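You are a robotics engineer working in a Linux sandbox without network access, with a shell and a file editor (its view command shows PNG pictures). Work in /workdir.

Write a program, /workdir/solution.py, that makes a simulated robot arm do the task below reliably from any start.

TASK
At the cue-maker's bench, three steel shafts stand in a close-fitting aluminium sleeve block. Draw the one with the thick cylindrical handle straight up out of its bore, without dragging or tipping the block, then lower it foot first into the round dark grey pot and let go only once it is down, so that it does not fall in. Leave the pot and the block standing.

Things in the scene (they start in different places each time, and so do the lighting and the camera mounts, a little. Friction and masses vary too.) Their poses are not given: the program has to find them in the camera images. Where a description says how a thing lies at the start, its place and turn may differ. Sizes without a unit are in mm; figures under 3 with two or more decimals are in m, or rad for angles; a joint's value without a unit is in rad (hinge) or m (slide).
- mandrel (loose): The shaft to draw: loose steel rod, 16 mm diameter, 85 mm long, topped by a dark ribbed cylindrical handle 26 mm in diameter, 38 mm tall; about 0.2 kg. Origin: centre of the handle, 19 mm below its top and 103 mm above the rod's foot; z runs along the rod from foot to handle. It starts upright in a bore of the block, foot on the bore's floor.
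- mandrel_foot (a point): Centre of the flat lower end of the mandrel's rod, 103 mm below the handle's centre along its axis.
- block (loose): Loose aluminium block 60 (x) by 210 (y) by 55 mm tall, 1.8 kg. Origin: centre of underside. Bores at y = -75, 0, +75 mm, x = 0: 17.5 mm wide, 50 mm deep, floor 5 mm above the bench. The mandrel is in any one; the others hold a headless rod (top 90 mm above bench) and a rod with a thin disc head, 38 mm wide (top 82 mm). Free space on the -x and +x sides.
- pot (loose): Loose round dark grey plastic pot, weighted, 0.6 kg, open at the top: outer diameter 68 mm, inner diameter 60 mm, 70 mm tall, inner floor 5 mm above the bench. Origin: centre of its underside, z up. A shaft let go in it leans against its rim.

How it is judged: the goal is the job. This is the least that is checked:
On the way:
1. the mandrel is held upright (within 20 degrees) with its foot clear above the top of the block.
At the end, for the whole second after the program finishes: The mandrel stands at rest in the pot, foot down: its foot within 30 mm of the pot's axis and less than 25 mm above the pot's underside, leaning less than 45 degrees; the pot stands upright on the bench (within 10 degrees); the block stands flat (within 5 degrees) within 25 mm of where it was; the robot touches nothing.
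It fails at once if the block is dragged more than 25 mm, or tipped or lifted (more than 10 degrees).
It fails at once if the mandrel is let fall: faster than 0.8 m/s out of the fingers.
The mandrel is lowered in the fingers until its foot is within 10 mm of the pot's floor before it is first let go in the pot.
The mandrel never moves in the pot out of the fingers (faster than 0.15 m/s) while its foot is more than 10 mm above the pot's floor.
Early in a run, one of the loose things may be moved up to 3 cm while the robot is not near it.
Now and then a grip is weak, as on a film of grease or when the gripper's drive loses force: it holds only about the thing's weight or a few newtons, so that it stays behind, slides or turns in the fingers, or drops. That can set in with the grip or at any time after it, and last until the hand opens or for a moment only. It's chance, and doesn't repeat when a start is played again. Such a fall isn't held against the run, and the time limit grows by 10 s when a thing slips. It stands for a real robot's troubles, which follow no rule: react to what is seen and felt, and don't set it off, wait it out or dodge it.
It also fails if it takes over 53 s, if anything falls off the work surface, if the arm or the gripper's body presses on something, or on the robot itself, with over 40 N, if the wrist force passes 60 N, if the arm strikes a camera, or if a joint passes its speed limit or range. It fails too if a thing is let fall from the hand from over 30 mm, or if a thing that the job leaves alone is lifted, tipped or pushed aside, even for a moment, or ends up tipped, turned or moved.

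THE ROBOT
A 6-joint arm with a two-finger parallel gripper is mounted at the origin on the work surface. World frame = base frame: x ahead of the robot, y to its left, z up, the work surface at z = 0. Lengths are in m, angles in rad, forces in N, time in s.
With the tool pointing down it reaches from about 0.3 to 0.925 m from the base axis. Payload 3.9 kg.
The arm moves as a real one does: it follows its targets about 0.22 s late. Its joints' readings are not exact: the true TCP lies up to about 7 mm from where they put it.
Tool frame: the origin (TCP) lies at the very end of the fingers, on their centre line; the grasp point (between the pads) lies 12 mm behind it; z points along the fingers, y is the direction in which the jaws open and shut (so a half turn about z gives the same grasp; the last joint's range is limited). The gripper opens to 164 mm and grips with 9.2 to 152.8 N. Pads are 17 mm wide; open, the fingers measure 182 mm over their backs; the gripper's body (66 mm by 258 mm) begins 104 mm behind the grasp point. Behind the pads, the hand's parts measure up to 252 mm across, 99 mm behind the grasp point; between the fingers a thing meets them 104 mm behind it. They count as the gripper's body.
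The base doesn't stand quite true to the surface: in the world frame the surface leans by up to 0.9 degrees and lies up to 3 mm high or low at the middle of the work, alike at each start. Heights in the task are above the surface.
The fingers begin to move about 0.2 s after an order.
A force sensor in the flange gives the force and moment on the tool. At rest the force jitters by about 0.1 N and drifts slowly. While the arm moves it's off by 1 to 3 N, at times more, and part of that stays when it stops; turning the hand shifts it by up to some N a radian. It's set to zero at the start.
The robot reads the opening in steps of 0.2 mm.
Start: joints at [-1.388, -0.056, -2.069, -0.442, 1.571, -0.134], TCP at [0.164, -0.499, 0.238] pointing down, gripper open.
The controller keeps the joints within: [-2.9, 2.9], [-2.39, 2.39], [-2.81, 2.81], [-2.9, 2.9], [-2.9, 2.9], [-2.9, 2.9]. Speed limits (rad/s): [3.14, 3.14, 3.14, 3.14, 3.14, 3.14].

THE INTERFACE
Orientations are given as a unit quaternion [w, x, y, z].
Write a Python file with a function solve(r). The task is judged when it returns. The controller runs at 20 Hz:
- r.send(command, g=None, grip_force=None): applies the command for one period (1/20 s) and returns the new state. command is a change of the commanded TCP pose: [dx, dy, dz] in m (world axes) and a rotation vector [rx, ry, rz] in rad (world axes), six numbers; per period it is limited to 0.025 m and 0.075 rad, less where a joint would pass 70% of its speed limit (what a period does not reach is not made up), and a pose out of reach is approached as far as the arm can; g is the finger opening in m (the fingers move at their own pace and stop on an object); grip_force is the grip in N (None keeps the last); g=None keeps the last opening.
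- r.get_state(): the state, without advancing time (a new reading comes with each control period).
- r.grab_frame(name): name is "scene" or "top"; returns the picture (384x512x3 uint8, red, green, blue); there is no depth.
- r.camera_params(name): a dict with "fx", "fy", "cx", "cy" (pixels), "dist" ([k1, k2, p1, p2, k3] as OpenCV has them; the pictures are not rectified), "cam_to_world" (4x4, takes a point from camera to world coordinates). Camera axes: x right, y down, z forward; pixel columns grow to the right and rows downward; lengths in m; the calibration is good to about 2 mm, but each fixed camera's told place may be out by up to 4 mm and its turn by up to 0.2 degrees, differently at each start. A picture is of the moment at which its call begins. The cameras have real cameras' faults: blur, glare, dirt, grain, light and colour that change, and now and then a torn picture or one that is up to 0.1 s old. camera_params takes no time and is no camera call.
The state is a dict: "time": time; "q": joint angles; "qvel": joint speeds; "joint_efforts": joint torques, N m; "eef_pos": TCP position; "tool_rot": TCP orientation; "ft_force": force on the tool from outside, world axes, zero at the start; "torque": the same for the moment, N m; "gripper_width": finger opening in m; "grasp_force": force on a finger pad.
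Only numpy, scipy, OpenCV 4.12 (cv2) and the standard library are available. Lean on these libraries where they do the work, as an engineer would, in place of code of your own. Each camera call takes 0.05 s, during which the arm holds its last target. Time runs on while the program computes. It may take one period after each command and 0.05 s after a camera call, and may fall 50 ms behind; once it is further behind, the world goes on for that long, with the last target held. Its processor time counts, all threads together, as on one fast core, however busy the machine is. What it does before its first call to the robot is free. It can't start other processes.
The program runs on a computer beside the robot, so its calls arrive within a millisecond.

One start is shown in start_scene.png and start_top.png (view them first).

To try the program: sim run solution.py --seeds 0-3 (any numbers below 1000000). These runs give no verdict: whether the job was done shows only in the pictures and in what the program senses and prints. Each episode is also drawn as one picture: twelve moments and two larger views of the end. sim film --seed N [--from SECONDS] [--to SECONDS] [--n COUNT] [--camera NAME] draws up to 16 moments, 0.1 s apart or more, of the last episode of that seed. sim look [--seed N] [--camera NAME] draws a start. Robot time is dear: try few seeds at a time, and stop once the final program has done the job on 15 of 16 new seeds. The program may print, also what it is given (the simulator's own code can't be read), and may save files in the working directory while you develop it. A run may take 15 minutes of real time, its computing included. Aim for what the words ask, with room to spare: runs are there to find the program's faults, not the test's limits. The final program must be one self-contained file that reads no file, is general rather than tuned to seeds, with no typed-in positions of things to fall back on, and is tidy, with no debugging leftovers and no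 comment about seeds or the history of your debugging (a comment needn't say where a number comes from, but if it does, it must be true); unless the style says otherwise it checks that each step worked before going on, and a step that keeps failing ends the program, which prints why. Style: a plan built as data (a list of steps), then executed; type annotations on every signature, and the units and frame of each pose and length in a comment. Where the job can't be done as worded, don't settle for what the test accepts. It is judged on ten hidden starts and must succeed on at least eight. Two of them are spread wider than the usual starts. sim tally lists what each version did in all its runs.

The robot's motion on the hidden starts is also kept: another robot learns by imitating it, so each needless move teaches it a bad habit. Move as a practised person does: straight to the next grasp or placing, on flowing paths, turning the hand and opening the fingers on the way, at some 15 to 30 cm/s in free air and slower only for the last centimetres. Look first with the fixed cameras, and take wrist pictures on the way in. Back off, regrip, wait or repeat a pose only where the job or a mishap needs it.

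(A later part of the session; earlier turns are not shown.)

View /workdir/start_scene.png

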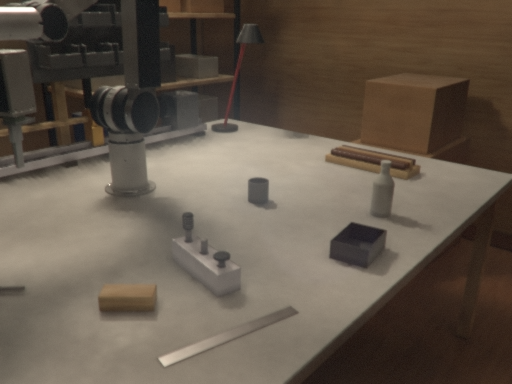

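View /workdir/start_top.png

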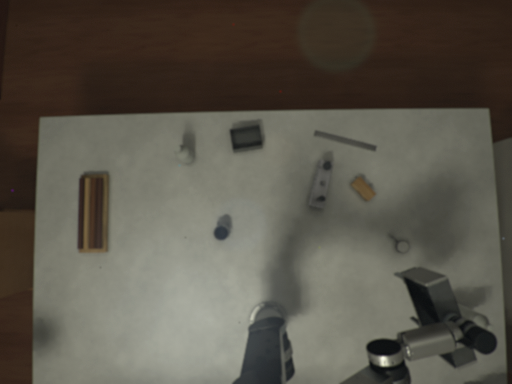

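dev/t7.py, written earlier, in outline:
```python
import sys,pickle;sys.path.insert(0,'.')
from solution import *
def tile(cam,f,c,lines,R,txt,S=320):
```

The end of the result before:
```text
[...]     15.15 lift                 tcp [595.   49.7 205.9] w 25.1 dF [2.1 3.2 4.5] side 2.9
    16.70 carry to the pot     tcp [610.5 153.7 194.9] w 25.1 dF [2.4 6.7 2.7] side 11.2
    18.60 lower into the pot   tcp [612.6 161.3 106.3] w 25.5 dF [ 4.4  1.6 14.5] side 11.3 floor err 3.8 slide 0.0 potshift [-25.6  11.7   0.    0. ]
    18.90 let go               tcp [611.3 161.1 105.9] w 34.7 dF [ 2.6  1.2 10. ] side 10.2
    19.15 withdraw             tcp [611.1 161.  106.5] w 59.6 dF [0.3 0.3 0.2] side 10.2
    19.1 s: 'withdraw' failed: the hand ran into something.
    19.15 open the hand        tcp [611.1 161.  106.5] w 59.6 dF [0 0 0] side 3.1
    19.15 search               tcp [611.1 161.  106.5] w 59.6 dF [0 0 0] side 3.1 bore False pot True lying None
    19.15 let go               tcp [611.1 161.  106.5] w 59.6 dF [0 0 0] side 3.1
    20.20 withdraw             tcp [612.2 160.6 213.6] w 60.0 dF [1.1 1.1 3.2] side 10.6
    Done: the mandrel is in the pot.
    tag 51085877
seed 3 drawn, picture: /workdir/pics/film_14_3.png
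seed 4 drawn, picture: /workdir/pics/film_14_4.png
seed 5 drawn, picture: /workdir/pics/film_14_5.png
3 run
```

```bash
cd /workdir; python3 - <<'E'
import pickle,numpy as np
np.set_printoptions(precision=3,suppress=True,linewidth=200)
for tag,a,b in ((55270178,12.3,13.4),(63176429,11.9,13.7),(51085877,12.2,13.4)):
    log,frames,params=pickle.load(open(f'dev/log/{tag}.pkl','rb'))
    for l in log:
        s=l[4]
        if a<s['time']<b: print(l[0][:6],'%.2f'%s['time'],(l[1][2]*1e3).round(1),(s['eef_pos']*1e3).round(1),s['ft_force'].round(1),s['torque'],round(s['gripper_width'],4),round(s['grasp_force'],1))
    print()
E
cat > dev/t8.py <<'E'
import sys,pickle;sys.path.insert(0,'.');sys.path.insert(0,'dev')
from t7 import *
T=[]
for tag in sys.argv[1:]:
    log,frames,params=pickle.load(open(f'dev/log/{tag}.pkl','rb'))
    cams={c:Camera(c,params[c]) for c in params}
    V0=[View(cams[c],[f[3] for f in frames[:6] if f[1]==c]) for c in cams];B=find_block(V0);P=find_pot(V0)
    fr=[f for f in frames if f[0]=='search'][-2:]
    V=[View(cams[f[1]],[f[3]]) for f in fr];p,q=find_lying(V,V0,B,P);print(tag,p,q)
    for f in fr:
        sp=level(P.origin-B.origin);sh=np.clip((p[:3]-B.origin)@sp/(sp@sp),0,1);c=f[1]
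        pp=p[:3]+(B.fits[c][0][:3]-B.origin)*(1-sh)+(P.fits[c][0][:3]-P.origin)*sh
        T.append(tile(cams[c],f[3],pp,mand(cams[c],pp,lying_axis(p[3])),45 if c=='scene' else 30,'%s %.2f'%(tag,q),470))
    for f in frames[-2:]: T.append(tile(cams[f[1]],f[3],f[2]['eef_pos']*[1,1,.4],[],60 if f[1]=='scene' else 45,'end',470))
cv2.imwrite('/tmp/z.png',np.vstack([np.hstack(T[i:i+4]) for i in range(0,len(T),4)])[...,::-1])
E
python3 dev/t8.py 55270178 63176429 51085877
```

View /tmp/z.png

```text
reach  12.35 -9.2 [657.4 132.  117.8] [ 0.7 -0.5  0.6] [ 0.96  -0.627  0.017] 0.05 0.0
reach  12.40 -8.2 [659.1 133.1 110.6] [ 1.1 -0.8  1.3] [ 0.95  -0.654  0.031] 0.05 0.0
reach  12.45 -7.2 [659.8 133.9 102.4] [ 1.  -1.1 -0.3] [ 0.958 -0.643  0.028] 0.05 0.0
reach  12.50 -6.2 [660.1 134.3  93.8] [ 0.8 -1.2 -0.4] [ 0.976 -0.627  0.017] 0.05 0.0
reach  12.55 -5.2 [660.2 134.5  85.5] [ 0.3 -1.4 -0.7] [ 0.974 -0.636  0.018] 0.05 0.0
reach  12.60 -3.6 [660.2 134.7  77.8] [ 0.3 -1.3 -0.7] [ 0.981 -0.631  0.028] 0.05 0.0
reach  12.65 -5.7 [660.2 134.8  70.8] [ 0.4 -1.6 -1. ] [ 0.982 -0.633  0.018] 0.05 0.0
reach  12.70 -6.0 [660.2 134.9  64.5] [ 0.1 -0.9 -0.9] [ 0.952 -0.614  0.01 ] 0.05 0.0
reach  12.75 -5.8 [660.3 134.9  58.7] [ 0.5 -1.7 -0.4] [ 0.948 -0.611  0.009] 0.05 0.0
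reach  12.80 -5.1 [660.4 135.   53. ] [ 0.3 -1.3 -0.1] [ 0.943 -0.605  0.015] 0.05 0.0
reach  12.85 -4.3 [660.3 135.1  47.2] [ 0.3 -1.4 -0.8] [ 0.952 -0.62   0.019] 0.05 0.0
reach  12.90 -3.6 [660.2 135.1  41.5] [ 0.8 -0.9 -0.9] [ 0.972 -0.624  0.013] 0.05 0.0
reach  12.95 -2.8 [660.1 135.1  36.2] [ 1.1 -1.  -1. ] [ 0.97  -0.632  0.023] 0.05 0.0
reach  13.00 -2.1 [660.  135.1  31.3] [ 0.3 -1.1 -1. ] [ 0.97  -0.629  0.017] 0.05 0.0
reach  13.05 -1.2 [659.9 135.1  27.1] [ 0.4 -1.2 -1. ] [ 0.974 -0.622  0.008] 0.05 0.0
reach  13.10 -0.3 [659.9 135.1  23.5] [ 0.2 -1.3 -1. ] [ 0.978 -0.627  0.018] 0.05 0.0
reach  13.15 -0.8 [659.8 135.1  20.7] [-0.1 -2.6  2.1] [ 0.538 -0.254  0.082] 0.05 1.5
reach  13.20 7.8 [660.3 135.   19.1] [-1.5 -4.6  9.1] [-0.212  0.462  0.187] 0.05 3.8
reach  13.25 0.0 [660.6 135.   18.3] [-0.7 -4.5  7.9] [-0.095  0.305  0.204] 0.05 3.6
reach  13.30 0.0 [660.6 135.   18.3] [-0.6 -4.1  7. ] [0.028 0.112 0.179] 0.05 3.0
search 13.35 1.7 [660.5 135.   18.4] [ 0.8 -3.8  4.3] [ 0.286 -0.35   0.199] 0.05 1.9

reach  11.93 -3.6 [572.7 -36.4  41.2] [-0.5  1.9  0.8] [ 1.191 -0.012 -0.005] 0.05 0.0
reach  11.98 -2.8 [572.7 -36.3  35.9] [0.  2.  0.5] [ 1.207 -0.008 -0.008] 0.05 0.0
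reach  12.03 -2.1 [572.6 -36.4  31.1] [0.  1.5 0.1] [ 1.204 -0.015 -0.003] 0.05 0.0
reach  12.08 -1.2 [572.5 -36.4  26.8] [ 0.2  1.9 -0.1] [ 1.204 -0.016  0.007] 0.05 0.0
reach  12.13 -0.3 [572.4 -36.4  23.2] [-0.3  2.1  0.1] [ 1.219 -0.006 -0.005] 0.05 0.0
reach  12.18 -0.8 [572.2 -36.5  20.2] [-0.1  2.2  0.1] [ 1.223 -0.011 -0.015] 0.05 0.0
reach  12.23 -0.8 [572.1 -36.5  18. ] [-0.3  2.3 -0.2] [ 1.21  -0.001 -0.01 ] 0.05 0.0
reach  12.28 -0.8 [572.1 -36.5  16.3] [-0.4  2.1  0.3] [ 1.2   -0.012 -0.013] 0.05 0.0
reach  12.33 -0.8 [572.1 -36.5  14.9] [-0.3  2.1  0.7] [ 1.192 -0.005 -0.008] 0.05 0.0
reach  12.38 -0.8 [572.1 -36.5  13.8] [-0.1  1.9  1.1] [ 1.194 -0.012 -0.012] 0.05 0.0
reach  12.43 -0.8 [572.1 -36.5  12.7] [-0.5  1.9  0.6] [ 1.187 -0.011 -0.011] 0.05 0.0
reach  12.48 -0.8 [572.  -36.5  11.8] [-0.4  2.3  0.3] [ 1.186 -0.01  -0.007] 0.05 0.0
reach  12.53 -0.8 [572.  -36.5  10.8] [-0.2  1.8  0.6] [ 1.182 -0.006 -0.008] 0.05 0.0
reach  12.58 -0.8 [572.  -36.5  10. ] [-0.1  2.   0.4] [ 1.187 -0.005 -0.007] 0.05 0.0
reach  12.63 -0.8 [572.  -36.5   9.1] [-0.1  2.1  0.7] [ 1.205 -0.013 -0.011] 0.05 0.0
reach  12.68 -0.8 [572.  -36.5   8.3] [0.2 2.1 0.4] [ 1.187 -0.013 -0.004] 0.05 0.0
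reach  12.73 -0.8 [572.  -36.5   7.4] [-0.2  2.   0.5] [ 1.188 -0.012 -0.001] 0.05 0.0
reach  12.78 -0.8 [571.9 -36.5   6.6] [-0.1  1.9  0.7] [ 1.184 -0.009 -0.008] 0.05 0.0
reach  12.83 -0.8 [571.9 -36.6   5.8] [0.1 1.8 0.4] [ 1.178 -0.01  -0.005] 0.05 0.0
reach  12.88 -0.8 [571.9 -36.6   4.9] [-0.1  2.1  0.5] [ 1.175 -0.017  0.001] 0.05 0.0
reach  12.93 -0.8 [571.9 -36.6   4.2] [-0.6  2.   0.9] [ 1.148 -0.004 -0.006] 0.05 0.2
reach  12.98 -0.8 [572.1 -36.7   3.7] [-6.1  5.1 11.1] [ 0.726  1.319 -0.695] 0.05 5.1
reach  13.03 4.2 [572.3 -36.7   3.3] [-16.7  10.   25.8] [ 0.067  3.899 -1.984] 0.05 12.7
reach  13.08 0.0 [572.3 -36.7   3.3] [-19.9  11.1  29.3] [-0.162  4.627 -2.372] 0.05 14.5
reach  13.13 0.0 [572.3 -36.7   3.3] [-17.9   9.   25.5] [-0.116  4.195 -2.16 ] 0.05 12.6
reach  13.18 1.7 [572.2 -36.7   3.5] [-11.9   7.4  18.2] [ 0.385  2.768 -1.448] 0.05 8.8
grip 13.23 0.0 [572.1 -36.7   3.7] [-5.4  5.4 10.2] [ 0.79   1.165 -0.632] 0.05 4.9
grip 13.28 0.0 [571.9 -36.6   3.9] [-0.4  3.   3.7] [ 0.992 -0.054 -0.018] 0.05 1.4
grip 13.33 0.0 [571.7 -36.5   4.2] [0.  2.1 1.2] [ 1.082 -0.16   0.061] 0.05 0.3
grip 13.38 0.0 [571.4 -36.4   4.3] [-0.5  2.4  0.6] [ 1.155 -0.034 -0.003] 0.05 0.1
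grip 13.43 0.0 [571.3 -36.3   4.4] [-0.2  2.6  0.2] [ 1.198 -0.012 -0.009] 0.0467 0.0
grip 13.48 0.0 [571.3 -36.2   4.7] [-0.3  2.2  0.3] [ 1.191 -0.022  0.   ] 0.0408 0.0
grip 13.53 0.0 [571.3 -36.2   4.9] [-0.3  2.2  0.1] [ 1.197 -0.027 -0.007] 0.0339 0.0
grip 13.58 0.0 [571.3 -36.2   5.1] [-0.5  2.3 -0.2] [ 1.237  0.089 -0.108] 0.0267 35.7
grip 13.63 0.0 [571.2 -36.2   5.1] [-0.2  2.1 -0.5] [ 1.329 -0.018 -0.012] 0.0261 55.8
grip 13.68 0.0 [571.2 -36.3   5.1] [-0.3  2.5 -0.8] [ 1.361 -0.009 -0.017] 0.0261 55.8

reach  12.25 -0.3 [595.1  50.6  21.6] [ 0.3  2.1 -2. ] [1.248 0.293 0.08 ] 0.05 0.0
reach  12.30 -0.8 [594.9  50.6  18.6] [-0.5  2.4 -2.2] [1.25  0.315 0.077] 0.05 0.0
reach  12.35 -0.8 [594.8  50.5  16.3] [-0.3  2.3 -2.1] [1.256 0.319 0.092] 0.05 0.0
reach  12.40 -0.8 [594.8  50.5  14.6] [ 0.2  1.8 -1.5] [1.234 0.289 0.075] 0.05 0.0
reach  12.45 -0.8 [594.8  50.5  13.2] [ 0.2  1.8 -2. ] [1.236 0.286 0.073] 0.05 0.0
reach  12.50 -0.8 [594.8  50.5  12. ] [ 0.2  2.  -1.7] [1.247 0.287 0.082] 0.05 0.0
reach  12.55 -0.8 [594.8  50.5  11. ] [-0.2  1.8 -1.9] [1.229 0.301 0.074] 0.05 0.0
reach  12.60 -0.8 [594.8  50.5  10. ] [-0.   2.  -1.4] [1.227 0.274 0.075] 0.05 0.0
reach  12.65 -0.8 [594.7  50.5   9.1] [ 0.   1.8 -1.4] [1.214 0.283 0.073] 0.05 0.0
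reach  12.70 -0.8 [594.7  50.4   8.2] [-0.   2.  -1.5] [1.223 0.29  0.078] 0.05 0.0
reach  12.75 -0.8 [594.7  50.5   7.3] [-0.   2.1 -1.5] [1.231 0.305 0.082] 0.05 0.0
reach  12.80 -0.8 [594.6  50.4   6.5] [ 0.1  1.9 -1.2] [1.231 0.291 0.081] 0.05 0.0
reach  12.85 -0.8 [594.6  50.4   5.6] [-0.   2.1 -1.3] [1.228 0.293 0.088] 0.05 0.0
reach  12.90 -0.8 [594.7  50.4   4.9] [-0.8  2.6  0.6] [1.039 0.242 0.049] 0.05 1.4
reach  12.95 -0.8 [594.9  50.4   4.5] [-9.5  4.8 12. ] [ 0.346  2.078 -0.927] 0.05 6.9
reach  13.00 4.5 [595.   50.3   4.2] [-20.2   7.7  25.9] [-0.571  4.32  -2.126] 0.05 13.9
reach  13.05 0.0 [595.1  50.3   4.2] [-22.5   8.1  28.5] [-0.835  4.809 -2.418] 0.05 15.1
reach  13.10 0.0 [595.1  50.4   4.3] [-19.9   6.8  24. ] [-0.672  4.283 -2.141] 0.05 12.9
reach  13.15 1.7 [595.   50.4   4.4] [-13.3   5.8  16.1] [ 0.084  2.852 -1.357] 0.05 8.9
grip 13.20 0.0 [594.8  50.4   4.6] [-5.7  4.2  7.7] [ 0.594  1.312 -0.548] 0.05 5.0
grip 13.25 0.0 [594.7  50.4   4.9] [-0.3  2.2  1.3] [0.941 0.187 0.056] 0.05 1.5
grip 13.30 0.0 [594.5  50.5   5.1] [ 0.8  1.7 -1. ] [1.087 0.071 0.141] 0.05 0.3
grip 13.35 0.0 [594.2  50.6   5.2] [ 0.3  2.  -1.7] [1.167 0.241 0.084] 0.05 0.1

55270178 [0.67 0.14 0.01 1.01] 0.6243129372596741
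63176429 [ 0.57 -0.03  0.02  1.55] 0.5717685222625732
51085877 [0.6  0.06 0.01 1.78] 0.6622008085250854
```

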